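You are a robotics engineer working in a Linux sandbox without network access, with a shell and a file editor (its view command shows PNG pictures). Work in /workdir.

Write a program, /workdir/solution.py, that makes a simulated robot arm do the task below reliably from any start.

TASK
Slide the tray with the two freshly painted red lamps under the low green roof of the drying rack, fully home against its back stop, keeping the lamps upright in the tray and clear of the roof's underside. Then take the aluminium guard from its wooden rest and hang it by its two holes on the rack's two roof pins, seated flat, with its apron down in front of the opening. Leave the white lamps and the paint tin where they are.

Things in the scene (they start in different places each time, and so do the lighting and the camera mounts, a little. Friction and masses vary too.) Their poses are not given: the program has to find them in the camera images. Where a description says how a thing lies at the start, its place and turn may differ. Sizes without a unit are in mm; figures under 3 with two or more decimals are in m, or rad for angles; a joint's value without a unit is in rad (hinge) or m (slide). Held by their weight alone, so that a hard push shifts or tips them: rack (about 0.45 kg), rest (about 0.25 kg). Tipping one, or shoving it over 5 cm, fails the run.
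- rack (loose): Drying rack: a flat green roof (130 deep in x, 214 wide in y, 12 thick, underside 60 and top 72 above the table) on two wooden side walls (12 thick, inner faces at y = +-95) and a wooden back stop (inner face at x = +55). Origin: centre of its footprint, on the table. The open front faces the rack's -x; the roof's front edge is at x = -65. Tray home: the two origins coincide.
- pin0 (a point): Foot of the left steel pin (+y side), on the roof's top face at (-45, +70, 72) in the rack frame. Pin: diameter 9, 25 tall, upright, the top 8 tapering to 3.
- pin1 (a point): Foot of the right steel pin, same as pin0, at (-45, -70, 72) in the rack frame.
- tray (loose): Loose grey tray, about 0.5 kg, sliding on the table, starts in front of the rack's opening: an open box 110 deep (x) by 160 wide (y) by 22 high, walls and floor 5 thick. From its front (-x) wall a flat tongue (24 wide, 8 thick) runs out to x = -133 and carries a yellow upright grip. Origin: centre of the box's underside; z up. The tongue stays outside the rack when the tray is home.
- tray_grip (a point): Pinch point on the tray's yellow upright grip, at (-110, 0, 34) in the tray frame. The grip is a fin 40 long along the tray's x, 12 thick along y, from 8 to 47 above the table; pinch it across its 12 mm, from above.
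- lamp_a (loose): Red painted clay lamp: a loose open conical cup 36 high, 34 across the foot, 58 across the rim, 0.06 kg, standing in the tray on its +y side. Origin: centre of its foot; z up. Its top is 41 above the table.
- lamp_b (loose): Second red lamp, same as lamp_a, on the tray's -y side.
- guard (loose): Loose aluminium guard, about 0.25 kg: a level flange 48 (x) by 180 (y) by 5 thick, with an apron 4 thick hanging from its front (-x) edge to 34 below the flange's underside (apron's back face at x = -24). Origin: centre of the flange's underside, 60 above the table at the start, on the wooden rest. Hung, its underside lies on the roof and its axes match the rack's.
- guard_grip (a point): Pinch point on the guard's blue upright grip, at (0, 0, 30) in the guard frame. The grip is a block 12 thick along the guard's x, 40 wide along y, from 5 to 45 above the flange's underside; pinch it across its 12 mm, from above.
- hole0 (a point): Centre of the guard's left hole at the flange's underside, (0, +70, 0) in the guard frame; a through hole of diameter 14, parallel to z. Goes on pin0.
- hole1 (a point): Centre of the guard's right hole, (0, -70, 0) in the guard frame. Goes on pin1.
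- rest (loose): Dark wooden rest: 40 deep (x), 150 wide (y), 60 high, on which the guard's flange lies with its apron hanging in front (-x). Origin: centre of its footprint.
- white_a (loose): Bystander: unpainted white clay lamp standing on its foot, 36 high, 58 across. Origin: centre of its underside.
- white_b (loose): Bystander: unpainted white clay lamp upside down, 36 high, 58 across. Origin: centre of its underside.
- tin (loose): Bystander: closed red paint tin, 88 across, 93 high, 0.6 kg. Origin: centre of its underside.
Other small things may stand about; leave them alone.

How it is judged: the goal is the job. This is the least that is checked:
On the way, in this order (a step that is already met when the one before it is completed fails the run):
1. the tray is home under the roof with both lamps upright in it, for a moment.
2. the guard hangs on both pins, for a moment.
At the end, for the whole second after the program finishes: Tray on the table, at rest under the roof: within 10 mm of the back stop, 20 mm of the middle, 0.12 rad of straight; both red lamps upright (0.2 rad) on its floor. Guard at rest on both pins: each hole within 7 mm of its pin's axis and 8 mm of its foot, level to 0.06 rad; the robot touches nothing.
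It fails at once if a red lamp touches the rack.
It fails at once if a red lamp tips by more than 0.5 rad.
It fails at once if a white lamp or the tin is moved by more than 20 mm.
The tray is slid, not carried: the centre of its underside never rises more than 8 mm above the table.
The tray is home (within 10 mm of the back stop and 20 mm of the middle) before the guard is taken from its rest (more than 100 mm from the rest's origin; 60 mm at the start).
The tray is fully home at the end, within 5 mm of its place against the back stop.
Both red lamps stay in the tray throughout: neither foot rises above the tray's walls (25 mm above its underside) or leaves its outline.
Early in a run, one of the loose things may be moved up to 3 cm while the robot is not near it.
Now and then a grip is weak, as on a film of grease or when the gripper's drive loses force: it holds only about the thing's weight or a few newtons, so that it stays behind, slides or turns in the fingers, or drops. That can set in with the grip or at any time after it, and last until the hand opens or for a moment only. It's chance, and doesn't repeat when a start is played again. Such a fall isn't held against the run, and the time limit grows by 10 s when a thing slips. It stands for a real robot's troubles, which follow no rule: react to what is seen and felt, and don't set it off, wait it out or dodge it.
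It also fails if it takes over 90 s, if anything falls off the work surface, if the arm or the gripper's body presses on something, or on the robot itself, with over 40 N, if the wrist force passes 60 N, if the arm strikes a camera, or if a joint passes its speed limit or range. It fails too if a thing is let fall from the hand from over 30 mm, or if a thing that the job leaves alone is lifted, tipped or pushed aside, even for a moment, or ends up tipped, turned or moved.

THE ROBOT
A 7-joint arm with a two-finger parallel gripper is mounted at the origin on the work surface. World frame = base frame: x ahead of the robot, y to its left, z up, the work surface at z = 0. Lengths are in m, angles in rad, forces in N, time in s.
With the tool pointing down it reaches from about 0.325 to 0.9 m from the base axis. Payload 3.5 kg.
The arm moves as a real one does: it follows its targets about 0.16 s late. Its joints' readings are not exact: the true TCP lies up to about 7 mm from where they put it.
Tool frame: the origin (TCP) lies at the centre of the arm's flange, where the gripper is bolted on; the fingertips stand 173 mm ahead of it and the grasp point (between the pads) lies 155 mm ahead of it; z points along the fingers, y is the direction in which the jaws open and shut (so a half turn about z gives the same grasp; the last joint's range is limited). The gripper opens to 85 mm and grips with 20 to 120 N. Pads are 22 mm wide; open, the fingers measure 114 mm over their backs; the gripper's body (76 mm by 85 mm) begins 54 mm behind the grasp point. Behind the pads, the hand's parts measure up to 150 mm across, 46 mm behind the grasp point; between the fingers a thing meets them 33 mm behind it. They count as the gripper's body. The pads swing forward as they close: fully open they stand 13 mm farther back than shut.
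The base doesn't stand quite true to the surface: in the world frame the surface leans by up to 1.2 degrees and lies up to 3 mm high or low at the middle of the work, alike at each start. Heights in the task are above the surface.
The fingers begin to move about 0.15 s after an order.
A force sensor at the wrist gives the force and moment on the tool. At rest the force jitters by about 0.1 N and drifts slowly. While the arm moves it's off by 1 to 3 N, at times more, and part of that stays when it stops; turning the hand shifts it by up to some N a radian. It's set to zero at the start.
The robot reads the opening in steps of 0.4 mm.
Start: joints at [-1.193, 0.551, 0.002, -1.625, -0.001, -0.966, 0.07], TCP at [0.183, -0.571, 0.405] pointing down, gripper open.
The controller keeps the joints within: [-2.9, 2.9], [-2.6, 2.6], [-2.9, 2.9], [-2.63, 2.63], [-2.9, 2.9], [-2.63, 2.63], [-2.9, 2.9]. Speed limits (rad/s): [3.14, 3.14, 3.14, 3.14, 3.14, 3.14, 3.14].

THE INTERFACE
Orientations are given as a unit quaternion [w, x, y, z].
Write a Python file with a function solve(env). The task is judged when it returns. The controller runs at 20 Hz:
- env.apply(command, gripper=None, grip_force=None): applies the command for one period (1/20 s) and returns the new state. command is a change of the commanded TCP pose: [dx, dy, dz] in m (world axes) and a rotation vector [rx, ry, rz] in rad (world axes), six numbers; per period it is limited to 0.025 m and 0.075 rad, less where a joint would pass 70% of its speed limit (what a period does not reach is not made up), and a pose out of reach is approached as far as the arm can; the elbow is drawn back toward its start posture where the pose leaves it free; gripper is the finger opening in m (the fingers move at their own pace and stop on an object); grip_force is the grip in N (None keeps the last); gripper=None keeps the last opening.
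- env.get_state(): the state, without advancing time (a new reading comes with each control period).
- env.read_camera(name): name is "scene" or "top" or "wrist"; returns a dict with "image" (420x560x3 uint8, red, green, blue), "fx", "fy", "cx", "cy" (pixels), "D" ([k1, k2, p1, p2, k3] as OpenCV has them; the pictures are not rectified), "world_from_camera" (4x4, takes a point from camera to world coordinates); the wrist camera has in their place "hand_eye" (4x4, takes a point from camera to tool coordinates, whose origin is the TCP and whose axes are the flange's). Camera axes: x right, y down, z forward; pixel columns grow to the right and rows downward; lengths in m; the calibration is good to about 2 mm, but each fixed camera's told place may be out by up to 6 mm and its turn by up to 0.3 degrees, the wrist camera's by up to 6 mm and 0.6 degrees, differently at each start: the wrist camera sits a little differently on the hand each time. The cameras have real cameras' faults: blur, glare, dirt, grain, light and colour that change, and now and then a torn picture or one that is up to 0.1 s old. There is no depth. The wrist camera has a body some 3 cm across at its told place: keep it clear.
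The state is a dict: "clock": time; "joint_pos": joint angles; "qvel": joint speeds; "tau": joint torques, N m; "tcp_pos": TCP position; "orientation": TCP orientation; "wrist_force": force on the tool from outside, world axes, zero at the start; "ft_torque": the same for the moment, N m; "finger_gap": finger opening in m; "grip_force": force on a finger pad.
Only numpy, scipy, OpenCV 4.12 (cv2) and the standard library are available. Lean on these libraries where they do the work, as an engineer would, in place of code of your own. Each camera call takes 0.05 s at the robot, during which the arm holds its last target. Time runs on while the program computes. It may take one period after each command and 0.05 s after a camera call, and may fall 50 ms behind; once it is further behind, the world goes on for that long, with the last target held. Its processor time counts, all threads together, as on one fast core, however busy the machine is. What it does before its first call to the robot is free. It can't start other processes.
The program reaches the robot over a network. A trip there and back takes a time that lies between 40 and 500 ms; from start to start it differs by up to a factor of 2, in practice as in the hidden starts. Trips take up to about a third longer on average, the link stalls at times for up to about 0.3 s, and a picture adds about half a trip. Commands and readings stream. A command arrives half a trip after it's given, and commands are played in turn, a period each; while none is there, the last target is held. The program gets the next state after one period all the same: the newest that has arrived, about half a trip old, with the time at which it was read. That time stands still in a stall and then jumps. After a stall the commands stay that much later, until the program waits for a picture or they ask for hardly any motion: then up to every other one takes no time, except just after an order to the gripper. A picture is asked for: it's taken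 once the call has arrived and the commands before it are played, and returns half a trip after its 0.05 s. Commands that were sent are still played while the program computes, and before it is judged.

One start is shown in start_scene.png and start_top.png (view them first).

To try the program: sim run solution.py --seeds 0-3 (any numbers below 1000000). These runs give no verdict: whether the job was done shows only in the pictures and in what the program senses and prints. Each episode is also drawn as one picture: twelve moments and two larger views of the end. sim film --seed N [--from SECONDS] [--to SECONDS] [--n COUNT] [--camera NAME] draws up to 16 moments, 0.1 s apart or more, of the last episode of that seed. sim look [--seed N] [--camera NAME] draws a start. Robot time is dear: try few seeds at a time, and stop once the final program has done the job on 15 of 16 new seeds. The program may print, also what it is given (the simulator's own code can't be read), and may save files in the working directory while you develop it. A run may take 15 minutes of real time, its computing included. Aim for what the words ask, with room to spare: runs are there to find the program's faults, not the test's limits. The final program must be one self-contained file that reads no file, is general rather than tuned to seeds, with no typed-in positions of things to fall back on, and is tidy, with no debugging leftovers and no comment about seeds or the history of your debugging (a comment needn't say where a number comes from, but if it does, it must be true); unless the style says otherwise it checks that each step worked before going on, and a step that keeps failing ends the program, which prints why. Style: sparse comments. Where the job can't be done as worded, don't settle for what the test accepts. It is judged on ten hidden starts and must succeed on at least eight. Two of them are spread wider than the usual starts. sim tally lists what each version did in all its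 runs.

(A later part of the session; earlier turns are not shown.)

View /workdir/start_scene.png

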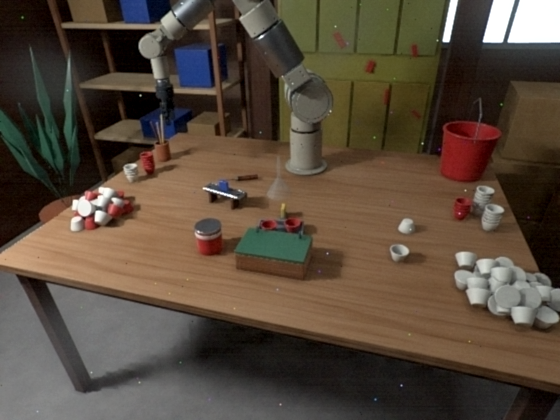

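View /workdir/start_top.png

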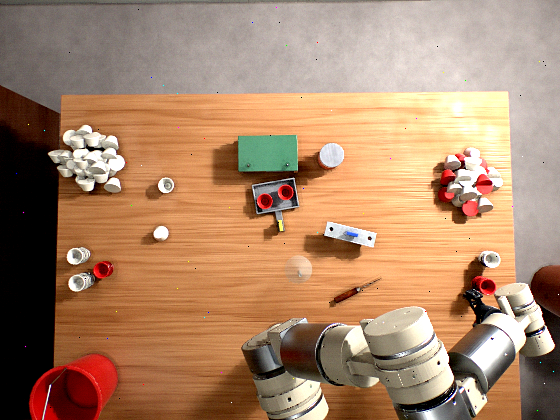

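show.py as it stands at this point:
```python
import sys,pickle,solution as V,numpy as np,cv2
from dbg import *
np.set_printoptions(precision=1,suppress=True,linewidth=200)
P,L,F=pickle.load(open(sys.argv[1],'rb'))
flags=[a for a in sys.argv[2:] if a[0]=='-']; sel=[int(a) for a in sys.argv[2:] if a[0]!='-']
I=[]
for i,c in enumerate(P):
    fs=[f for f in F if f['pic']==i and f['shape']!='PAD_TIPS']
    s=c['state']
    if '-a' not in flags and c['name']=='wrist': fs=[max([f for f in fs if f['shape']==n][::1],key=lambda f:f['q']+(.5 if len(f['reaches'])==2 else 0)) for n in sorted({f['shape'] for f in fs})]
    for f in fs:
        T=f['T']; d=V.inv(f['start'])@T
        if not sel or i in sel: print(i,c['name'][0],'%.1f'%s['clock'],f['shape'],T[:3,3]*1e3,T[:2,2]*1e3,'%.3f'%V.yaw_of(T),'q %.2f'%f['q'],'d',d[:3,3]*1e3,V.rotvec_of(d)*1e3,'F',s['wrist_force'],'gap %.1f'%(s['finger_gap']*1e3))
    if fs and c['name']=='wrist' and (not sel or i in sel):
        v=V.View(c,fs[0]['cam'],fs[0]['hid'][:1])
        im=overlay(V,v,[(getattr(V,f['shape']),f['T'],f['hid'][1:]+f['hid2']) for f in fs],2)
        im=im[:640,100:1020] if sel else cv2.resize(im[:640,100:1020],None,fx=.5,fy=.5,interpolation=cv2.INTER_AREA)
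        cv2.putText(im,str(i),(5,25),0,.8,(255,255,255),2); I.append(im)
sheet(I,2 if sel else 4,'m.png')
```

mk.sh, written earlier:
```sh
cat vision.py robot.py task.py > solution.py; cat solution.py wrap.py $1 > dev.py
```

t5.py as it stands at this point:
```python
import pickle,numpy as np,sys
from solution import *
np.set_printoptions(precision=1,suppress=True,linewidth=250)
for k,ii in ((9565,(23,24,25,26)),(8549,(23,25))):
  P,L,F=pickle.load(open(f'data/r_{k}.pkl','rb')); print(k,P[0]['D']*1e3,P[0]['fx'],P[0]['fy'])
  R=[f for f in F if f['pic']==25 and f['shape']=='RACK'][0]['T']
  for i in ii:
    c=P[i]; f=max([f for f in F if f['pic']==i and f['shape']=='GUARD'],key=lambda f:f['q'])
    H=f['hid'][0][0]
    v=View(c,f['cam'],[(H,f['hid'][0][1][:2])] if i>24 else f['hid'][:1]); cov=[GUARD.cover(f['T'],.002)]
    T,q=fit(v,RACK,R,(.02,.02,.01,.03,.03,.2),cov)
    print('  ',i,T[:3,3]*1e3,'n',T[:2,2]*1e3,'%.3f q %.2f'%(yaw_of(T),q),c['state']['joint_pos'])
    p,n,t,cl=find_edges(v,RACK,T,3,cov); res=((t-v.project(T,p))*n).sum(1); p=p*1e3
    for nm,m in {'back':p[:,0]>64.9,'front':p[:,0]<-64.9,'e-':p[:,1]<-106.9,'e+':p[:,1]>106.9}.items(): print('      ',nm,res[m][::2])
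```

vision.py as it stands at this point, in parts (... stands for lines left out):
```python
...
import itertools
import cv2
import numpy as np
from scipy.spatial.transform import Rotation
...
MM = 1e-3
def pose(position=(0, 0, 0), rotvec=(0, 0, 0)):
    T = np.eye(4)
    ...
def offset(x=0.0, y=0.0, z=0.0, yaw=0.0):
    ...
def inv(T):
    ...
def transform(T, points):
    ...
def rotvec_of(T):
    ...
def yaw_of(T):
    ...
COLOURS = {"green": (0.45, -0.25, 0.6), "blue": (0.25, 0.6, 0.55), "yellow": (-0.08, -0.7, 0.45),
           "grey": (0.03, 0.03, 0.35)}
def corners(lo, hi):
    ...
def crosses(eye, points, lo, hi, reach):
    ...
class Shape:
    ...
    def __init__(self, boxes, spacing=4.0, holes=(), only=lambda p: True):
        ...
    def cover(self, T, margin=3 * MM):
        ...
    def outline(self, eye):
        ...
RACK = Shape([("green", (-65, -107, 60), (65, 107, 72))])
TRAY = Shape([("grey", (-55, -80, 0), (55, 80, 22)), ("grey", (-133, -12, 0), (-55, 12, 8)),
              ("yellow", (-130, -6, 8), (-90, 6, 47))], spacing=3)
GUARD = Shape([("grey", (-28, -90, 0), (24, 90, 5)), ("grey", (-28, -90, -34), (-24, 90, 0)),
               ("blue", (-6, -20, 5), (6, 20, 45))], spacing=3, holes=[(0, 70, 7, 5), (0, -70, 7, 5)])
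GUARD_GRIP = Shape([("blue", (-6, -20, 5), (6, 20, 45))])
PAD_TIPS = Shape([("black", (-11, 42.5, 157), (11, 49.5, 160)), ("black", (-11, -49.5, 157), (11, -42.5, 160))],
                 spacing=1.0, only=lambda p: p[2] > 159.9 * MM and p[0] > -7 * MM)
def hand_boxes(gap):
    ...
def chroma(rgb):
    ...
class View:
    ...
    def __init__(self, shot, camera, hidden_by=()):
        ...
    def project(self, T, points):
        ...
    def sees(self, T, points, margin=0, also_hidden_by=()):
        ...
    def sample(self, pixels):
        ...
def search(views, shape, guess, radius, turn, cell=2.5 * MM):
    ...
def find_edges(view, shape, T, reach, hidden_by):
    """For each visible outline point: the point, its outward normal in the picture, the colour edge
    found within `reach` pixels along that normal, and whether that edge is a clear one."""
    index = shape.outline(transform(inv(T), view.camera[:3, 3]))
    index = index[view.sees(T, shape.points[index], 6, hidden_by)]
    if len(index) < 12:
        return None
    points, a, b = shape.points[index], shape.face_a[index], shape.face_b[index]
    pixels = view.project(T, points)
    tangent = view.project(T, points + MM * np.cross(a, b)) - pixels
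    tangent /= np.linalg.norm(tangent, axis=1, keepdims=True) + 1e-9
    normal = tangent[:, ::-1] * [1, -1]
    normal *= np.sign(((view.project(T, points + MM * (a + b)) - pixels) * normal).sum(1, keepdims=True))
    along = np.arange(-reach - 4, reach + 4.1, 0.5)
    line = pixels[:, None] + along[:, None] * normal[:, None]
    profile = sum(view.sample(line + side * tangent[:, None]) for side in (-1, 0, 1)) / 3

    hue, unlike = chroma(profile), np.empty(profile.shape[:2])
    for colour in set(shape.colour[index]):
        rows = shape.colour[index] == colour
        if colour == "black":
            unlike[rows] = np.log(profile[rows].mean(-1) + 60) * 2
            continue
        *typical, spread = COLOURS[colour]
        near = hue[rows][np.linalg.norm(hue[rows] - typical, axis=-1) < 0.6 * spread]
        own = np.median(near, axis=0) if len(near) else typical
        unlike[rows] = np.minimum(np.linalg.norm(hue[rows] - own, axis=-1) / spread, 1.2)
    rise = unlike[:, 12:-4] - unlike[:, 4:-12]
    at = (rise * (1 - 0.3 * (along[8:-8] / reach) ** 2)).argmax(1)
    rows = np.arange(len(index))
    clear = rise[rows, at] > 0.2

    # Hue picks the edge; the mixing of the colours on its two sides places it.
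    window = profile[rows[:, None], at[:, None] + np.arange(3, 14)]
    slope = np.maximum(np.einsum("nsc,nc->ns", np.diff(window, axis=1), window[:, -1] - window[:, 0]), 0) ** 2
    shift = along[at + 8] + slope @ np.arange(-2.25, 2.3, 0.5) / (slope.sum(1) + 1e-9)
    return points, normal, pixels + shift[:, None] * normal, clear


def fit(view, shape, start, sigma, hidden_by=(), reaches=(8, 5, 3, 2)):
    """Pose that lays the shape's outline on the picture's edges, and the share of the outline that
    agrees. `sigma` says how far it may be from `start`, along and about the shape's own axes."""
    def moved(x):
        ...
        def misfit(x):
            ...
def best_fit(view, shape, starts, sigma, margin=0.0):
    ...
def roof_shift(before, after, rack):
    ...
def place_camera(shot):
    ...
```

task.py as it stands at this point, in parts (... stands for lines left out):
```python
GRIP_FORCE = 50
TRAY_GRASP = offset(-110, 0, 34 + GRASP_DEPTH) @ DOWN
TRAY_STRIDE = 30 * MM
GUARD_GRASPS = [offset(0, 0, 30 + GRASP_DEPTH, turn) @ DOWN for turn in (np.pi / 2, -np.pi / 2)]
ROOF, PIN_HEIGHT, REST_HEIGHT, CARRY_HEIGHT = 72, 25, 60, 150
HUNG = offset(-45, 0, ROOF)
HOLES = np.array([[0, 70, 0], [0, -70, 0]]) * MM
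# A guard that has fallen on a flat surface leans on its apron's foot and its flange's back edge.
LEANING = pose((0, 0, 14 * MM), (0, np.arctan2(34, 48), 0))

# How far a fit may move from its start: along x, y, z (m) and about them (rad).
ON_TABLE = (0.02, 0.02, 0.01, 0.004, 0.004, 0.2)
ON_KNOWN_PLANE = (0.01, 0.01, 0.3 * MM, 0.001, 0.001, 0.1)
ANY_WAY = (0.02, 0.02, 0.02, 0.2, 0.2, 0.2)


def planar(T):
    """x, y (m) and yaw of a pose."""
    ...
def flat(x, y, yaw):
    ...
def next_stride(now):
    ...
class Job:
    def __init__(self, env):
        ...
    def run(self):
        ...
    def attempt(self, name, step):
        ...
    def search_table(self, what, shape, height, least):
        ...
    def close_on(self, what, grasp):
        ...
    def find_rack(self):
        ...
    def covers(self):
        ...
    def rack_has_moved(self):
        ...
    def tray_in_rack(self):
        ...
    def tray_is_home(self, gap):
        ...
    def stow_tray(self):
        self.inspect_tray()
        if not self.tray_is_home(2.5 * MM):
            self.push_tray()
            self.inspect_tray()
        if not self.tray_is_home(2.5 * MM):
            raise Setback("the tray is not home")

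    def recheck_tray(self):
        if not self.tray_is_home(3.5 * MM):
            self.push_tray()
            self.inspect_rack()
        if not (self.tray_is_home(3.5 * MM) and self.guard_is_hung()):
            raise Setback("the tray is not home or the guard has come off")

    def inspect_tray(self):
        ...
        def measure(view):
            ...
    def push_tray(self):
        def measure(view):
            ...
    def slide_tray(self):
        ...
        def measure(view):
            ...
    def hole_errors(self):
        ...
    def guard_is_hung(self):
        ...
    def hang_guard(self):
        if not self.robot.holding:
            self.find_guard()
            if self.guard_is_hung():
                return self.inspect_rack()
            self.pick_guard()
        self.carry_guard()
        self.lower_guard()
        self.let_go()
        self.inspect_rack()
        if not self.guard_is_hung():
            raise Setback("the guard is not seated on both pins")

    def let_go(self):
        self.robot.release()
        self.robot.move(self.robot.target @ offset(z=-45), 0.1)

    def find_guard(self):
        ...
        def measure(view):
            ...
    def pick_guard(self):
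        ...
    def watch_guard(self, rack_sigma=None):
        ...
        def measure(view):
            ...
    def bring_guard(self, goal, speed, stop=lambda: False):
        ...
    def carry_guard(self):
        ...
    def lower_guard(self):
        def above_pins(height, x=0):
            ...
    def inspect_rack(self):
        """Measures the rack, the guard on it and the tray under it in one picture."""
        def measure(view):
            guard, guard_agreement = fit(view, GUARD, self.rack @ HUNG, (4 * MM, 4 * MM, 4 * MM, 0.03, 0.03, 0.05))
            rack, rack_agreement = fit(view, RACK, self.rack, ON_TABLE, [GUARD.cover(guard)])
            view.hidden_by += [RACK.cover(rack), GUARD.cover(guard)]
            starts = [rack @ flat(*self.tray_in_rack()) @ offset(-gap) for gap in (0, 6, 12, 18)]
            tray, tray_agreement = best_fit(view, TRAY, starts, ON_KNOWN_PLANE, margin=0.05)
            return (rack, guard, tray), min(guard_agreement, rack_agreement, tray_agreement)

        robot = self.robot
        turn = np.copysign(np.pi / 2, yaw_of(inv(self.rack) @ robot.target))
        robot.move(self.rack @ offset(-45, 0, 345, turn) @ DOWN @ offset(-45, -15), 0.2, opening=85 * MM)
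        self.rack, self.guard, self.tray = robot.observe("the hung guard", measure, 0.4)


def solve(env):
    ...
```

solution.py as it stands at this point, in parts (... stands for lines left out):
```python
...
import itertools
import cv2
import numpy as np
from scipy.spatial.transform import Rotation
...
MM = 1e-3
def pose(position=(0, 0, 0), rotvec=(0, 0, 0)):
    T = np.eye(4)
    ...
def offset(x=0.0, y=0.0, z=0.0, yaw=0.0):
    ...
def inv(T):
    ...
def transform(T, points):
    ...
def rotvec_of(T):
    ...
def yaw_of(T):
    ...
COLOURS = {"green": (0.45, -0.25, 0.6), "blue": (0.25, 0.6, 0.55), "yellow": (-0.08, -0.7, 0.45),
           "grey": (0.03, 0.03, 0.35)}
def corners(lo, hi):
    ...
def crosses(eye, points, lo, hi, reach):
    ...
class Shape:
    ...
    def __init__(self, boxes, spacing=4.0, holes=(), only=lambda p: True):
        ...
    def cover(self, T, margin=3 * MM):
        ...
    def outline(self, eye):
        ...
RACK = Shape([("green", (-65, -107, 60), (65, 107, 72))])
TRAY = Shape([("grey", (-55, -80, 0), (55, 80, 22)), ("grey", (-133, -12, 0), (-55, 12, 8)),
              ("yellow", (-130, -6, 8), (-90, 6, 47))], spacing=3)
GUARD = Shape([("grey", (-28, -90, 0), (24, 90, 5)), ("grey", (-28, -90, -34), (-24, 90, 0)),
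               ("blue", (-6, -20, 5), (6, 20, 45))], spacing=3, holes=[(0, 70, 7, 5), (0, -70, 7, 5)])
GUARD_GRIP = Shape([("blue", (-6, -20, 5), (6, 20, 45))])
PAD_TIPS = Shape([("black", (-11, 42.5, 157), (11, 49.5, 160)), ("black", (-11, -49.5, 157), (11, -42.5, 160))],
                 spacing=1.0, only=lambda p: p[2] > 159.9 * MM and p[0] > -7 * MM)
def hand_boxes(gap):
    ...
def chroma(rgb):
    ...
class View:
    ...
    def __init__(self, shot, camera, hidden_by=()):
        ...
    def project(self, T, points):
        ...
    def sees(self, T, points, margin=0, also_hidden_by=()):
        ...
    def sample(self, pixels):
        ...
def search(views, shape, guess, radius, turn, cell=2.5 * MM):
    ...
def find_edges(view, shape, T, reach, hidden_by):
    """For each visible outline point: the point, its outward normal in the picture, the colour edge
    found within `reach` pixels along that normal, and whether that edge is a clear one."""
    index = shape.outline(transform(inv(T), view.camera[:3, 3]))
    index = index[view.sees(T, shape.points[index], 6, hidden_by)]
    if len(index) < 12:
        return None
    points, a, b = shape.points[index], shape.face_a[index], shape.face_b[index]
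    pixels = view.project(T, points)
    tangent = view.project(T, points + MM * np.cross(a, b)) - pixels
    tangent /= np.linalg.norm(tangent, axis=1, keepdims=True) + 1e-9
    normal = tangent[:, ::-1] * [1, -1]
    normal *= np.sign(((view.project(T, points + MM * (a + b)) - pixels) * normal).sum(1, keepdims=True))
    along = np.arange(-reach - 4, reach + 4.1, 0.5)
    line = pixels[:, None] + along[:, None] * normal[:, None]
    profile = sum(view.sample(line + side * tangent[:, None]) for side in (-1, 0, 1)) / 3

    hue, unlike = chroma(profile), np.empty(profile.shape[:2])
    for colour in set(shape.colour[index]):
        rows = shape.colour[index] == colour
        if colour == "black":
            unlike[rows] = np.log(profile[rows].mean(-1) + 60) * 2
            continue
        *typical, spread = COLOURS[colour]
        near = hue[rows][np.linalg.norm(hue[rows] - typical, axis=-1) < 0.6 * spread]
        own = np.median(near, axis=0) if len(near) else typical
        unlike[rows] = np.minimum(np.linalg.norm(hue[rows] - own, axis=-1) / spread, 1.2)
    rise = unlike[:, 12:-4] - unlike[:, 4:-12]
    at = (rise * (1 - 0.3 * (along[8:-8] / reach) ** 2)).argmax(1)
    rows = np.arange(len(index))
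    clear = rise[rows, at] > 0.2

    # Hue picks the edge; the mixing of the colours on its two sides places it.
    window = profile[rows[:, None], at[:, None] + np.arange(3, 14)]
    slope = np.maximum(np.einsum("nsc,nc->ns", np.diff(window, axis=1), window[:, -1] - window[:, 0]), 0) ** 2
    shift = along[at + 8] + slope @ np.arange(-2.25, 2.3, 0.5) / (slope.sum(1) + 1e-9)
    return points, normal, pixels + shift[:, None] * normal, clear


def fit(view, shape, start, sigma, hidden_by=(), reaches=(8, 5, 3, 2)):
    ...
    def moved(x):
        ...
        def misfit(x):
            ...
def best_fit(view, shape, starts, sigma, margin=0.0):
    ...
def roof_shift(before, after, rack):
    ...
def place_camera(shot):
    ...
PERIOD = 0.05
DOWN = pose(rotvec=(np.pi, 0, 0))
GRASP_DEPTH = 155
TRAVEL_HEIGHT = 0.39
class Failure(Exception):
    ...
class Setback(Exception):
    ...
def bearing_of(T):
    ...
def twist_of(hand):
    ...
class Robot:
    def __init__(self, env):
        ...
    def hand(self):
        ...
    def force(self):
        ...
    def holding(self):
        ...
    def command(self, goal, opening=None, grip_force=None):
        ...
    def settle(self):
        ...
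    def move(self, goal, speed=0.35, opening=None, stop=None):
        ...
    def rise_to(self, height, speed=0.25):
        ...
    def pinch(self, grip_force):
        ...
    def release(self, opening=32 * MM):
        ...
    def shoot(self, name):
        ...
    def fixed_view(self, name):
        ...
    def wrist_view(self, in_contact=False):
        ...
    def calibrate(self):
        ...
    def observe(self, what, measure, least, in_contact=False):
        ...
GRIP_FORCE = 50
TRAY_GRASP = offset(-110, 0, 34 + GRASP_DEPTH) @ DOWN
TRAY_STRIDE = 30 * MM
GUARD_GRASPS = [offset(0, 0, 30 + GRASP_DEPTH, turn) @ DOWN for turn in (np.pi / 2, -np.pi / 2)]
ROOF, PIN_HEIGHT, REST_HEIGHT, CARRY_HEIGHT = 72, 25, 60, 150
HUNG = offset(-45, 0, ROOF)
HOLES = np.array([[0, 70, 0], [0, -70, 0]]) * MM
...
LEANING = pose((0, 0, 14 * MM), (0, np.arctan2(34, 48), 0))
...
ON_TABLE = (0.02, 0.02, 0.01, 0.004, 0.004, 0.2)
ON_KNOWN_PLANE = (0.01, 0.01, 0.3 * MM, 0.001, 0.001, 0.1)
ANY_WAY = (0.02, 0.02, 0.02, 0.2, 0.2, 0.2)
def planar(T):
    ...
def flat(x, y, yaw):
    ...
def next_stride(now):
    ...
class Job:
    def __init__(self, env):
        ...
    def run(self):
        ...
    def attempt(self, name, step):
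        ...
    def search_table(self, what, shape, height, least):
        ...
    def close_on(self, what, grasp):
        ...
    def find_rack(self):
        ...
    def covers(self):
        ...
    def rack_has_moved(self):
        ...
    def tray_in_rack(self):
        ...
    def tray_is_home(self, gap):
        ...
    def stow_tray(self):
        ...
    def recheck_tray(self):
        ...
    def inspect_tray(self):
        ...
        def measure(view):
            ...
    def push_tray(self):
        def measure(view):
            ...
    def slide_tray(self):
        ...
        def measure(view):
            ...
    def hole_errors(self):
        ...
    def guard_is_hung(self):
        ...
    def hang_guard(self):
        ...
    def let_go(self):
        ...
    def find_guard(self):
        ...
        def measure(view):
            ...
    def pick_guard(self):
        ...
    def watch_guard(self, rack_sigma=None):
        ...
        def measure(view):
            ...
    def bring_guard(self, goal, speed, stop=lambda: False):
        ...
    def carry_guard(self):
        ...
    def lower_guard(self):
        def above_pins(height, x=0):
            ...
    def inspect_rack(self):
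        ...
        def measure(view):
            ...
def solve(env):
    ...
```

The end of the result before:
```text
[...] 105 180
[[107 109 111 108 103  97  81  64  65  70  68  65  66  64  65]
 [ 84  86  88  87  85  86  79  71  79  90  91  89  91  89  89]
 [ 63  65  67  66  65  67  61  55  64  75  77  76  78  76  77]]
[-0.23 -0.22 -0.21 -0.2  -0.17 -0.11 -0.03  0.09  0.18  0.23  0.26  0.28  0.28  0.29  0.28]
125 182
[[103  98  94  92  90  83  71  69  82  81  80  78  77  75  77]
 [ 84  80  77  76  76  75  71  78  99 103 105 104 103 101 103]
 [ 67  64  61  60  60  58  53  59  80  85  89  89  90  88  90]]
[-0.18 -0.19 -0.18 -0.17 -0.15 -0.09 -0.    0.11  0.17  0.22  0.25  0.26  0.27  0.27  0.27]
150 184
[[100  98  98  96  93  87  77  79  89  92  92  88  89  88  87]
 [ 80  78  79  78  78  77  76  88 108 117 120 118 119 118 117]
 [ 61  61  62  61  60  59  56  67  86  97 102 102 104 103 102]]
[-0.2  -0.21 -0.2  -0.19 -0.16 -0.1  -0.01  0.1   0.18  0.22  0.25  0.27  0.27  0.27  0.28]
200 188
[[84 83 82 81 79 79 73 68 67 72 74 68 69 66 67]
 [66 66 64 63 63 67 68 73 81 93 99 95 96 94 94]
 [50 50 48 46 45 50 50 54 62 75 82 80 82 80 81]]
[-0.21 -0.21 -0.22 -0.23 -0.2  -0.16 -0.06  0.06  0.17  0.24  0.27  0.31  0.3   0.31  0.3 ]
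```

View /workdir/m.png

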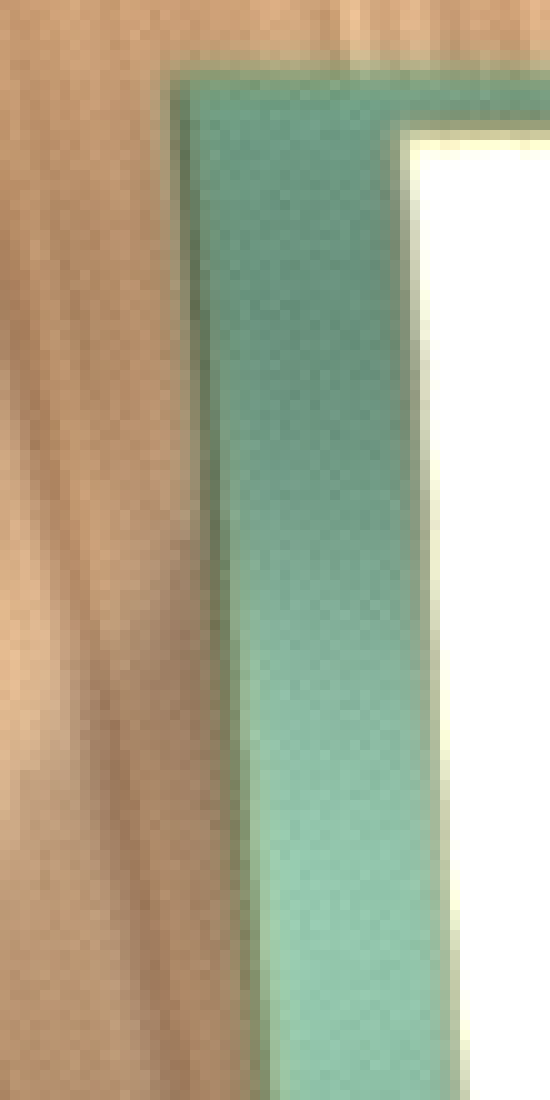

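```bash
cd /workdir; cat > t5.py <<'E'
import pickle,numpy as np,sys
np.set_printoptions(precision=1,suppress=True,linewidth=200)
src=open('solution.py').read()
old='    shift = along[at + 8]'
var={'rgb':'',
'log':'''    g=shape.colour[index]=="green"
    slope[g]=np.maximum(-np.diff(chroma(window)[g][...,0],axis=1),0)**3
''','lin':'''    g=shape.colour[index]=="green"
    slope[g]=np.maximum(np.diff(window[g][...,0]-window[g][...,1],axis=1),0)**3
'''}
for name,code in var.items():
 ns={}; exec(src.replace(old,code+old),ns); globals().update(ns); print('=====',name)
 for k in (8549,9565,9303):
  P,L,F=pickle.load(open(f'data/r_{k}.pkl','rb')); print(k)
  for i,c in enumerate(P):
    fs=[f for f in F if f['pic']==i and f['shape']=='RACK' and c['name']=='wrist' and c['state']['tcp_pos'][2]>.24 and f['q']>.6]
    if not fs: continue
    f=fs[0]; v=View(c,f['cam'],f['hid'][:1]); 
    T,q=fit(v,RACK,f['T'],(.02,.02,.01,.03,.03,.2),f['hid2'])
    T2,q2=fit(v,RACK,f['T'],(.02,.02,.01,.004,.004,.2),f['hid2'])
    print('  ',i,T[:3,3]*1e3,'n',T[:2,2]*1e3,'%.3f q %.2f'%(yaw_of(T),q),' tight',T2[:3,3]*1e3,'%.3f %.2f'%(yaw_of(T2),q2))
E
python3 t5.py
```

```text
===== rgb
8549
   4 [665.   83.6  -7.9] n [-7.5  0.2] -0.202 q 0.99  tight [664.5  83.6  -8.1] -0.202 0.99
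   17 [662.8  84.   -5.6] n [-9.7  3. ] -0.198 q 0.99  tight [662.3  84.1  -5.7] -0.198 1.00
   23 [659.9  84.7  -2.5] n [2.2 4.5] -0.196 q 1.00  tight [660.1  84.8  -2.4] -0.196 1.00
   24 [660.9  84.4  -3.4] n [-1.   5.6] -0.199 q 1.00  tight [660.9  84.6  -3.2] -0.199 1.00
   25 [660.4  84.7  -2.8] n [-2.   2.9] -0.197 q 1.00  tight [660.4  84.8  -2.8] -0.197 1.00
9565
   4 [626.6 223.1  -6.5] n [0.2 1.1] -0.136 q 0.98  tight [626.7 223.2  -6.5] -0.136 0.98
   17 [627.  223.   -5.8] n [-3.1 -2.1] -0.140 q 1.00  tight [626.9 223.   -5.8] -0.140 1.00
   23 [625.7 221.6  -5.8] n [-10.9  -7. ] -0.142 q 0.93  tight [625.1 221.3  -6. ] -0.142 0.92
   24 [626.2 219.9  -6.1] n [-4.6 29.6] -0.141 q 1.00  tight [625.9 221.5  -5.3] -0.143 0.81
   25 [627.1 219.4  -6.9] n [-17.7  29.7] -0.138 q 1.00  tight [626.2 220.3  -7.2] -0.143 0.85
   27 [626.6 218.9  -7.4] n [-17.   28.3] -0.137 q 1.00  tight [625.8 219.7  -7.7] -0.142 0.85
9303
   4 [693.   82.   -5.8] n [-4.9 -3.2] -0.060 q 1.00  tight [692.7  81.9  -5.9] -0.060 1.00
   10 [693.2  81.5  -5.2] n [-5.8 -0.6] -0.058 q 0.99  tight [692.8  81.5  -5.4] -0.058 0.99
   21 [694.6  81.   -5. ] n [-4.6 -2.1] -0.060 q 0.96  tight [694.3  81.   -5.1] -0.060 0.96
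   27 [692.8  80.   -3.5] n [-4.6  0.3] -0.055 q 0.98  tight [692.6  80.   -3.4] -0.055 0.98
   28 [692.2  80.7  -2. ] n [-2.   3.4] -0.053 q 0.98  tight [692.   80.9  -1.8] -0.053 0.98
   29 [692.8  80.5  -1.9] n [-0.8  0.6] -0.055 q 1.00  tight [692.8  80.5  -1.8] -0.055 1.00
===== log
8549
   4 [664.  84.  -6.] n [-3.6  0.3] -0.197 q 0.90  tight [663.8  84.   -6.1] -0.197 0.91
   17 [663.6  84.2  -4.3] n [-9.8 -0.1] -0.197 q 0.98  tight [663.1  84.3  -4.3] -0.196 0.98
   23 [660.2  84.1  -4.1] n [-4.3  6.4] -0.195 q 1.00  tight [660.   84.4  -3.9] -0.195 1.00
   24 [661.1  83.9  -4.3] n [-1.   8.4] -0.197 q 1.00  tight [661.   84.4  -3.9] -0.195 1.00
   25 [660.5  84.1  -3.9] n [-3.6  5.5] -0.194 q 1.00  tight [660.3  84.3  -3.6] -0.194 1.00
9565
   4 [627.4 223.3  -6.1] n [-3.9  0.5] -0.137 q 0.98  tight [627.1 223.3  -6.2] -0.137 0.98
   17 [627.6 223.1  -5.5] n [-8.6  2.2] -0.140 q 0.99  tight [627.1 223.2  -5.6] -0.140 0.99
   23 [626.4 221.4  -4.7] n [-18.    2.8] -0.139 q 1.00  tight [625.5 221.6  -4.5] -0.139 1.00
   24 [626.2 221.   -4.9] n [-3.1 13.1] -0.141 q 1.00  tight [626.  221.8  -4.1] -0.140 1.00
   25 [626.7 220.7  -5.3] n [-7.7 13. ] -0.142 q 1.00  tight [626.2 221.3  -4.5] -0.140 1.00
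   27 [626.2 220.2  -5.7] n [-7.  11.5] -0.142 q 1.00  tight [625.8 220.7  -5.1] -0.140 1.00
9303
   4 [692.   82.2  -3.9] n [-3.1  0.9] -0.057 q 0.93  tight [691.8  82.2  -4. ] -0.057 0.93
   10 [691.8  81.8  -3.6] n [0.6 4.6] -0.053 q 0.98  tight [691.8  81.9  -3.6] -0.052 0.98
   21 [694.6  81.3  -3.1] n [-4.5  1.9] -0.055 q 0.98  tight [694.3  81.3  -3.2] -0.055 0.98
   27 [692.7  79.6  -3.2] n [-3.2  5.9] -0.057 q 0.98  tight [692.6  79.9  -2.9] -0.057 0.98
   28 [692.7  80.4  -2.7] n [-1.8  3.3] -0.053 q 0.98  tight [692.5  80.6  -2.4] -0.053 0.98
   29 [693.1  80.5  -2.4] n [-0.7  0.4] -0.054 q 1.00  tight [693.1  80.5  -2.4] -0.054 1.00
===== lin
8549
   4 [664.2  83.6  -6. ] n [-2.8 -0.1] -0.197 q 1.00  tight [664.   83.6  -6.1] -0.197 1.00
   17 [663.1  84.   -4.3] n [-7.5 -0.7] -0.197 q 1.00  tight [662.8  84.1  -4.4] -0.197 1.00
   23 [659.6  84.2  -3.1] n [5.3 5.7] -0.196 q 1.00  tight [659.9  84.4  -3. ] -0.196 1.00
   24 [660.7  84.4  -3.1] n [-1.1  3.8] -0.195 q 1.00  tight [660.7  84.6  -3. ] -0.195 1.00
   25 [660.1  84.6  -2.6] n [-0.7 -0.4] -0.194 q 1.00  tight [660.2  84.5  -2.7] -0.194 1.00
9565
   4 [626.6 223.1  -5.7] n [3.2 0.8] -0.138 q 0.99  tight [626.8 223.1  -5.7] -0.138 0.99
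   17 [627.  223.1  -5.2] n [-4.4 -0.8] -0.140 q 1.00  tight [626.8 223.1  -5.2] -0.140 1.00
   23 [625.9 220.8  -4.9] n [-8.5  9.2] -0.141 q 1.00  tight [625.5 221.3  -4.6] -0.142 1.00
   24 [625.9 220.7  -4.6] n [-3.9 18.4] -0.140 q 1.00  tight [625.6 221.8  -3.7] -0.140 0.97
   25 [626.5 220.6  -4.8] n [-9.5 16.2] -0.141 q 1.00  tight [625.9 221.3  -4.1] -0.140 1.00
   27 [625.9 220.1  -5.2] n [-8.9 15.1] -0.140 q 1.00  tight [625.5 220.8  -4.6] -0.139 1.00
9303
   4 [692.9  82.3  -5.5] n [0.8 0.1] -0.053 q 1.00  tight [693.   82.3  -5.5] -0.053 1.00
   10 [692.8  81.8  -4.9] n [-0.7  2.1] -0.053 q 1.00  tight [692.8  81.9  -4.9] -0.052 1.00
   21 [695.3  81.3  -4.5] n [-2.4 -0.9] -0.055 q 0.99  tight [695.2  81.3  -4.6] -0.055 0.99
   27 [692.8  79.8  -3. ] n [-5.2  4.1] -0.056 q 0.98  tight [692.6  80.   -2.8] -0.057 0.98
   28 [692.5  80.7  -2.2] n [-1.7  2.3] -0.053 q 0.98  tight [692.4  80.8  -2. ] -0.052 0.98
   29 [693.   80.5  -2.1] n [-0.7  0.6] -0.055 q 1.00  tight [693.   80.5  -2.1] -0.054 1.00
```

```bash
cd /workdir; python3 - <<'E'
s=open('vision.py').read()
a=s.index("    # Hue picks the edge"); b=s.index("    shift = along[at + 8]")
s=s[:a]+'''    # Hue picks the edge; the mixing of the colours on its two sides places it.
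    # The roof's bevel is dark, so there only red against green counts.
    window = profile[rows[:, None], at[:, None] + np.arange(3, 14)]
    contrast = np.where((shape.colour[index] == "green")[:, None], [1, -1, 0], window[:, -1] - window[:, 0])
    slope = np.maximum(np.einsum("nsc,nc->ns", np.diff(window, axis=1), contrast), 0) ** 3
'''+s[b:]
open('vision.py','w').write(s)
s=open('task.py').read()
s=s.replace("ON_TABLE = (0.02, 0.02, 0.01, 0.004, 0.004, 0.2)","ON_TABLE = (0.02, 0.02, 0.01, 0.005, 0.005, 0.2)")
s=s.replace("offset(-45, 0, 345, turn) @ DOWN @ offset(-45, -15)","offset(-45, 0, 385, turn) @ DOWN @ offset(-50, -15)")
s=s.replace('''            self.push_tray()
            self.inspect_rack()
        if not (self.tray_is_home(3.5 * MM) and self.guard_is_hung()):
            raise Setback("the tray is not home or the guard has come off")
''','''            self.push_tray()
            self.inspect_rack()
            if not self.guard_is_hung():
                raise Failure("the guard has come off its pins")
        if not self.tray_is_home(3.5 * MM):
            raise Setback("the tray is not home")
''')
s=s.replace('''            if self.guard_is_hung():
                return self.inspect_rack()
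            self.pick_guard()
        self.carry_guard()
        self.lower_guard()
        self.let_go()
''','''            if not self.guard_is_hung():
                self.pick_guard()
        if self.robot.holding:
            self.carry_guard()
            self.lower_guard()
            self.let_go()
''')
open('task.py','w').write(s)
E
sh mk.sh; sim run dev.py --seeds 17,21,23,35
```

```text
seed 17: ran (44.14 s, 1.24 s of it while the program computed)
  peaks (forces smoothed over 0.04 s; joint_speed as a share of its limit): {'wrist_N': 16.01, 'joint_speed': 0.29}
  printed:
    done: tray 3.3 mm from the back stop, -0.4 mm aside, turned -0.005 rad; holes [[1.3, -0.5, 1.2], [0.8, -0.5, 2.1]] mm from the pins' feet
    end 42.7083
    data/r_11635.pkl
seed 21: ran (47.67 s, 1.11 s of it while the program computed)
  peaks (forces smoothed over 0.04 s; joint_speed as a share of its limit): {'wrist_N': 14.87, 'joint_speed': 0.26}
  printed:
    done: tray 2.0 mm from the back stop, -2.7 mm aside, turned -0.016 rad; holes [[1.4, 0.4, 0.8], [0.8, 0.4, 1.4]] mm from the pins' feet
    end 46.2083
    data/r_11420.pkl
seed 23: ran (43.87 s, 1.47 s of it while the program computed)
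  peaks (forces smoothed over 0.04 s; joint_speed as a share of its limit): {'wrist_N': 15.34, 'joint_speed': 0.28}
  printed:
    20.7 s, sliding the tray home: the tray slipped in the fingers
    27.7 s, sliding the tray home: the tray slipped in the fingers
    34.9 s, sliding the tray home: the tray slipped in the fingers
    42.4 s, sliding the tray home: the tray slipped in the fingers
    stopped: sliding the tray home keeps failing: the tray slipped in the fingers
    end 42.3833
    data/r_11533.pkl
seed 35: ran (46.99 s, 1.12 s of it while the program computed)
  peaks (forces smoothed over 0.04 s; joint_speed as a share of its limit): {'wrist_N': 12.88, 'joint_speed': 0.26}
  printed:
    done: tray 1.2 mm from the back stop, -0.1 mm aside, turned -0.012 rad; holes [[1.8, 0.1, 0.5], [1.6, 0.2, 5.7]] mm from the pins' feet
    end 45.6
    data/r_7539.pkl
seed 17 drawn, picture: /workdir/pics/film_14_17.png
seed 21 drawn, picture: /workdir/pics/film_14_21.png
seed 23 drawn, picture: /workdir/pics/film_14_23.png
seed 35 drawn, picture: /workdir/pics/film_14_35.png
4 run
```

```bash
cd /workdir; python3 show.py data/r_11635.pkl | tail -19;echo;  python3 show.py data/r_7539.pkl | tail -12; echo; python3 show.py data/r_11533.pkl 
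```

View /workdir/m.png

```text
12 w 15.6 TRAY [640.6 -71.4  -2.4] [6.9 0.7] -0.060 q 0.98 d [0.  0.1 0. ] [ 0.1 -0.1  0.8] F [-6.3 -0.4 12.5] gap 11.3
13 w 17.1 RACK [685.9 -73.5  -5.1] [0.  0.1] -0.065 q 0.85 d [-1.8  0.   0. ] [-0.  -0.  -3.9] F [-6.5 -0.2 12.7] gap 11.3
13 w 17.1 TRAY [670.1 -72.7  -2.1] [7.4 0.6] -0.060 q 0.98 d [-0.3  0.1 -0. ] [ 0.  -0.   1.5] F [-6.5 -0.2 12.7] gap 11.3
14 w 18.2 RACK [685.6 -73.5  -5.1] [0.  0.1] -0.067 q 1.00 d [-0.3  0.   0. ] [-0.  -0.  -1.7] F [-1.7 -1.6 -3.4] gap 11.3
14 w 18.2 TRAY [682.9 -72.1  -0.8] [ 2.1 -0.7] -0.063 q 0.97 d [ 5.  -0.2 -0. ] [ 0. -0. -1.] F [-1.7 -1.6 -3.4] gap 11.3
15 w 19.4 RACK [688.6 -73.7  -5.1] [0.  0.1] -0.066 q 1.00 d [ 3.  0. -0.] [0.  0.  1.1] F [-3.  -0.4 -3.6] gap 11.3
15 w 19.4 TRAY [689.  -72.6  -0.5] [ 0.8 -0.4] -0.068 q 0.93 d [ 0.2 -0.1 -0. ] [ 0.  -0.  -1.4] F [-3.  -0.4 -3.6] gap 11.3
16 w 21.8 RACK [688.4 -73.6  -3.8] [-0.   0.1] -0.064 q 1.00 d [-2.7 -0.1  1.3] [-0.1 -0.1  1.7] F [-1.1 -1.2 -0. ] gap 70.1
16 w 21.8 TRAY [687.4 -75.5  -3.8] [-0.   0.2] -0.085 q 0.81 d [-1.4 -3.   0. ] [ -0.    0.  -16.6] F [-1.1 -1.2 -0. ] gap 70.1
19 w 25.4 GUARD [ 484.  -269.3   58.5] [-0.6  0.1] 0.008 q 0.91 d [-1.  -0.3  2.3] [-0.1 -0.6  8.4] F [0.9 0.3 0.4] gap 70.1
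20 w 27.0 GUARD [ 485.  -268.9   57.6] [ 0.5 -0. ] 0.010 q 0.90 d [ 1.   0.3 -0.9] [0.1 1.2 1.5] F [0.8 0.1 0.3] gap 34.1
21 w 30.5 GUARD [ 484.9 -269.    68.5] [ 1.2 -0.2] 0.006 q 0.83 d [-0.1 -0.   0.8] [-0.1 -0.  -3.6] F [ 0.2  0.3 -1.9] gap 11.3
22 w 33.7 GUARD [688.2 -73.6 147. ] [-0.   0.5] -0.063 q 0.86 d [-0.1  0.   0.7] [-0.1  0.   1.3] F [ 0.6 -0.2 -2.2] gap 11.3
22 w 33.7 RACK [686.2 -73.7  -1.9] [0.3 2. ] -0.064 q 1.00 d [-2.2 -0.3  1.9] [-1.9  0.2 -0.1] F [ 0.6 -0.2 -2.2] gap 11.3
23 w 35.9 GUARD [640.8 -70.4 101.9] [0.4 1.9] -0.065 q 0.86 d [-0.  -0.   0.4] [-0.1 -0.  -0.6] F [ 0.4  0.2 -1.8] gap 11.3
23 w 35.9 RACK [686.7 -73.4  -1.9] [0.3 2.1] -0.063 q 0.97 d [0.4 0.4 0. ] [-0.1 -0.   1.8] F [ 0.4  0.2 -1.8] gap 11.3
24 w 42.6 GUARD [642.1 -71.2  71.8] [ 1.4 10.5] -0.066 q 0.89 d [ 0.3 -0.8  1.6] [-8.4  0.5 -3.4] F [0.8 0.2 0.1] gap 84.9
24 w 42.6 RACK [686.  -73.8  -1.9] [-0.6  3.7] -0.062 q 1.00 d [-0.6 -0.4  0. ] [-1.5 -1.   0.4] F [0.8 0.2 0.1] gap 84.9
24 w 42.6 TRAY [682.7 -74.   -1.9] [-0.6  3.7] -0.067 q 0.85 d [13.8  1.5 -0. ] [ 0.  -0.  17.5] F [0.8 0.2 0.1] gap 84.9

17 w 23.9 RACK [669.9   6.6  -3.4] [1.  0.3] 0.172 q 1.00 d [-2.4 -0.4  1.2] [-0.   1.  -1.6] F [1.1 1.2 0.3] gap 70.1
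17 w 23.9 TRAY [669.    7.   -3.4] [1.  0.4] 0.171 q 0.85 d [-1.2 -0.2  0. ] [-0.1  0.  -3.9] F [1.1 1.2 0.3] gap 70.1
20 w 27.9 GUARD [ 372.1 -245.8   58.4] [ 0.5 -0.1] -0.391 q 0.94 d [ 1.1 -2.6  1.8] [-0.1  0.5  1.3] F [-0.4  0.  -0.2] gap 70.1
21 w 29.5 GUARD [ 371.1 -245.7   57.7] [-0.1  0.7] -0.389 q 0.92 d [-1.  -0.2 -0.7] [-0.5 -0.9  2.2] F [-0.5  0.2 -0.1] gap 34.1
22 w 33.2 GUARD [ 370.9 -245.4   67.8] [1.2 0.5] -0.383 q 0.91 d [-0.1  0.   1. ] [-0.2 -0.1  6.5] F [-0.8  0.2 -2.8] gap 11.3
23 w 37.0 GUARD [670.5   6.5 147.2] [0.3 0.7] 0.170 q 0.90 d [-0.  -0.   0.7] [-0.1 -0.  -2.7] F [-0.   0.2 -2.8] gap 11.3
23 w 37.0 RACK [669.    4.1  -3.1] [1.1 2.1] 0.174 q 1.00 d [-1.3 -2.2  0.4] [-1.8  0.4  2.1] F [-0.   0.2 -2.8] gap 11.3
24 w 39.3 GUARD [624.2  -3.4 101.2] [1.  1.8] 0.174 q 0.86 d [ 0. -0.  0.] [ 0. -0.  0.] F [-0.2  0.1 -2.5] gap 11.3
24 w 39.3 RACK [669.2   4.3  -3.1] [1.  2.2] 0.176 q 0.97 d [0.3 0.2 0. ] [-0.1 -0.   1.8] F [-0.2  0.1 -2.5] gap 11.3
25 w 45.5 GUARD [626.8  -3.7  72.2] [-5.9 39.6] 0.174 q 0.84 d [ 1.7 -0.7  3.2] [-38.1  -0.3  -1.8] F [ 0.1  0.1 -0.3] gap 84.9
25 w 45.5 RACK [669.5   3.5  -2.9] [0.1 2.5] 0.176 q 1.00 d [ 0.1 -0.9  0.1] [-0.5 -0.8 -0.1] F [ 0.1  0.1 -0.3] gap 84.9
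25 w 45.5 TRAY [668.3   3.2  -2.9] [0.1 2.6] 0.164 q 0.81 d [-1.4 -2.8  0. ] [-0.1  0.  -7.1] F [ 0.1  0.1 -0.3] gap 84.9

4 w 4.5 RACK [629.1 224.9  -8.6] [-0.1  0.3] -0.162 q 1.00 d [-0.9 -0.2 -8.6] [-0.3 -0.1 12.1] F [-2.6  2.7  0.3] gap 70.1
4 w 4.5 TRAY [479.6 278.   -8.5] [-0.   0.3] -0.292 q 0.91 d [ 1.1 -0.8  0.1] [-0.   0.  11.5] F [-2.6  2.7  0.3] gap 70.1
5 w 6.6 TRAY [480.  278.1  -6.6] [-0.1  0.3] -0.289 q 0.92 d [0.4 0.3 1.9] [-0.  -0.1  3. ] F [-2.   2.2  0.4] gap 31.9
6 w 10.0 TRAY [480.6 277.8  -6.3] [-0.4 -0.2] -0.288 q 0.95 d [ 0.6 -0.   0.3] [0.1 0.1 3.3] F [-1.2  5.4  4.9] gap 11.3
8 w 11.9 TRAY [496.  254.8  -6. ] [1.7 0.7] -0.193 q 0.96 d [ 0.  -0.4  0.2] [ 0.   0.  -3.4] F [-4.6  6.6 10. ] gap 11.3
10 w 14.0 TRAY [523.3 244.3  -5.7] [5.2 3.3] -0.163 q 0.96 d [0.  0.1 0.3] [ 0.1 -0.   0.4] F [-8.7  3.8 13.3] gap 11.3
11 w 15.4 TRAY [552.5 238.3  -5.2] [5.6 3.3] -0.163 q 0.96 d [ 0.  -0.   0.1] [ 0.1 -0.1 -0.2] F [-7.9  3.5 11.4] gap 11.3
12 w 16.9 TRAY [581.4 232.7  -4.9] [6.6 3.8] -0.163 q 0.98 d [-0.  -0.   0.1] [ 0.1 -0.1 -0.6] F [-8.4  2.9 11.4] gap 11.3
13 w 18.5 RACK [627.9 225.1  -8.6] [-0.1  0.3] -0.164 q 0.79 d [-1.2  0.   0. ] [-0. -0. -2.] F [-7.6  2.4  9.4] gap 11.3
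13 w 18.5 TRAY [611.1 228.4  -4.5] [6.3 4. ] -0.155 q 0.98 d [-0.   0.5 -0. ] [ 0.1 -0.1  7.4] F [-7.6  2.4  9.4] gap 11.3
14 w 19.5 RACK [627.4 225.2  -8.6] [-0.1  0.3] -0.168 q 0.98 d [ 3.5 -0.  -0. ] [-0.   0.  -3.7] F [-6.   2.7  6.3] gap 11.3
14 w 19.5 TRAY [602.3 229.7  -4.3] [5.9 3.4] -0.170 q 1.00 d [-0.  -0.2 -0. ] [ 0.  -0.  -6.2] F [-6.   2.7  6.3] gap 11.3
15 w 22.1 RACK [626.7 224.8  -6.1] [-0.4  0.4] -0.168 q 1.00 d [-0.6 -0.5  2.5] [-0.  -0.4  0.4] F [-2.5  2.4 -0.1] gap 70.1
15 w 22.1 TRAY [620.7 223.7  -6.1] [-0.4  0.4] -0.182 q 0.87 d [ 5.4  2.8 -0. ] [-0.   0.  38.7] F [-2.5  2.4 -0.1] gap 70.1
16 w 23.6 TRAY [621.2 225.5  -5.9] [-0.4  0.5] -0.173 q 0.87 d [0.2 1.9 0.2] [-0.1  0.   9. ] F [-2.8  2.9  0. ] gap 31.9
17 w 26.6 RACK [627.8 224.7  -6.1] [-0.4  0.4] -0.168 q 0.98 d [ 1.1  0.  -0. ] [0.  0.  0.1] F [-2.5  4.7  2.4] gap 11.3
17 w 26.6 TRAY [601.5 228.7  -6. ] [-0.5  1.1] -0.172 q 1.00 d [-0.   0.3  0. ] [-0.   0.   3.3] F [-2.5  4.7  2.4] gap 11.3
18 w 29.2 RACK [626.6 225.2  -6.2] [-0.5  0.4] -0.166 q 1.00 d [-1.3  0.4 -0.2] [-0.  -0.1  1.2] F [-2.4  2.6 -0. ] gap 70.1
18 w 29.2 TRAY [620.7 222.9  -6.2] [-0.5  0.5] -0.178 q 0.86 d [ 4.7 -2.5  0. ] [-0.1  0.  -6. ] F [-2.4  2.6 -0. ] gap 70.1
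19 w 30.8 TRAY [621.3 224.1  -6. ] [-0.5  0.6] -0.173 q 0.84 d [0.4 1.3 0.2] [-0.1  0.   5. ] F [-2.6  2.7  0. ] gap 31.9
20 w 33.8 RACK [627.8 225.   -6.2] [-0.5  0.4] -0.167 q 0.98 d [ 1.2 -0.  -0. ] [-0.   0.  -0.2] F [-2.   4.8  2.4] gap 11.3
20 w 33.8 TRAY [601.6 227.3  -6.1] [-0.7  1.2] -0.172 q 1.00 d [-0.   0.3  0. ] [-0.   0.   3.6] F [-2.   4.8  2.4] gap 11.3
21 w 36.4 RACK [626.6 225.3  -6.3] [-0.5  0.5] -0.167 q 1.00 d [-1.2  0.1 -0. ] [-0.1 -0.  -0.2] F [-2.5  2.4 -0.3] gap 70.1
21 w 36.4 TRAY [620.9 222.   -6.3] [-0.5  0.5] -0.173 q 0.87 d [ 4.7 -2.  -0. ] [-0.   0.  -1.7] F [-2.5  2.4 -0.3] gap 70.1
22 w 37.9 TRAY [621.4 222.6  -6. ] [-0.5  0.6] -0.173 q 0.82 d [0.4 0.7 0.2] [-0.1  0.   0.3] F [-2.6  2.5  0.3] gap 31.9
23 w 41.2 RACK [627.7 225.1  -6.3] [-0.5  0.5] -0.166 q 1.00 d [ 1.2  0.  -0. ] [0.  0.  0.7] F [-2.3  4.   2.5] gap 11.3
23 w 41.2 TRAY [601.6 225.9  -6.1] [-0.3  0.9] -0.171 q 1.00 d [-0.   0.1  0. ] [-0.   0.   4.1] F [-2.3  4.   2.5] gap 11.3
```

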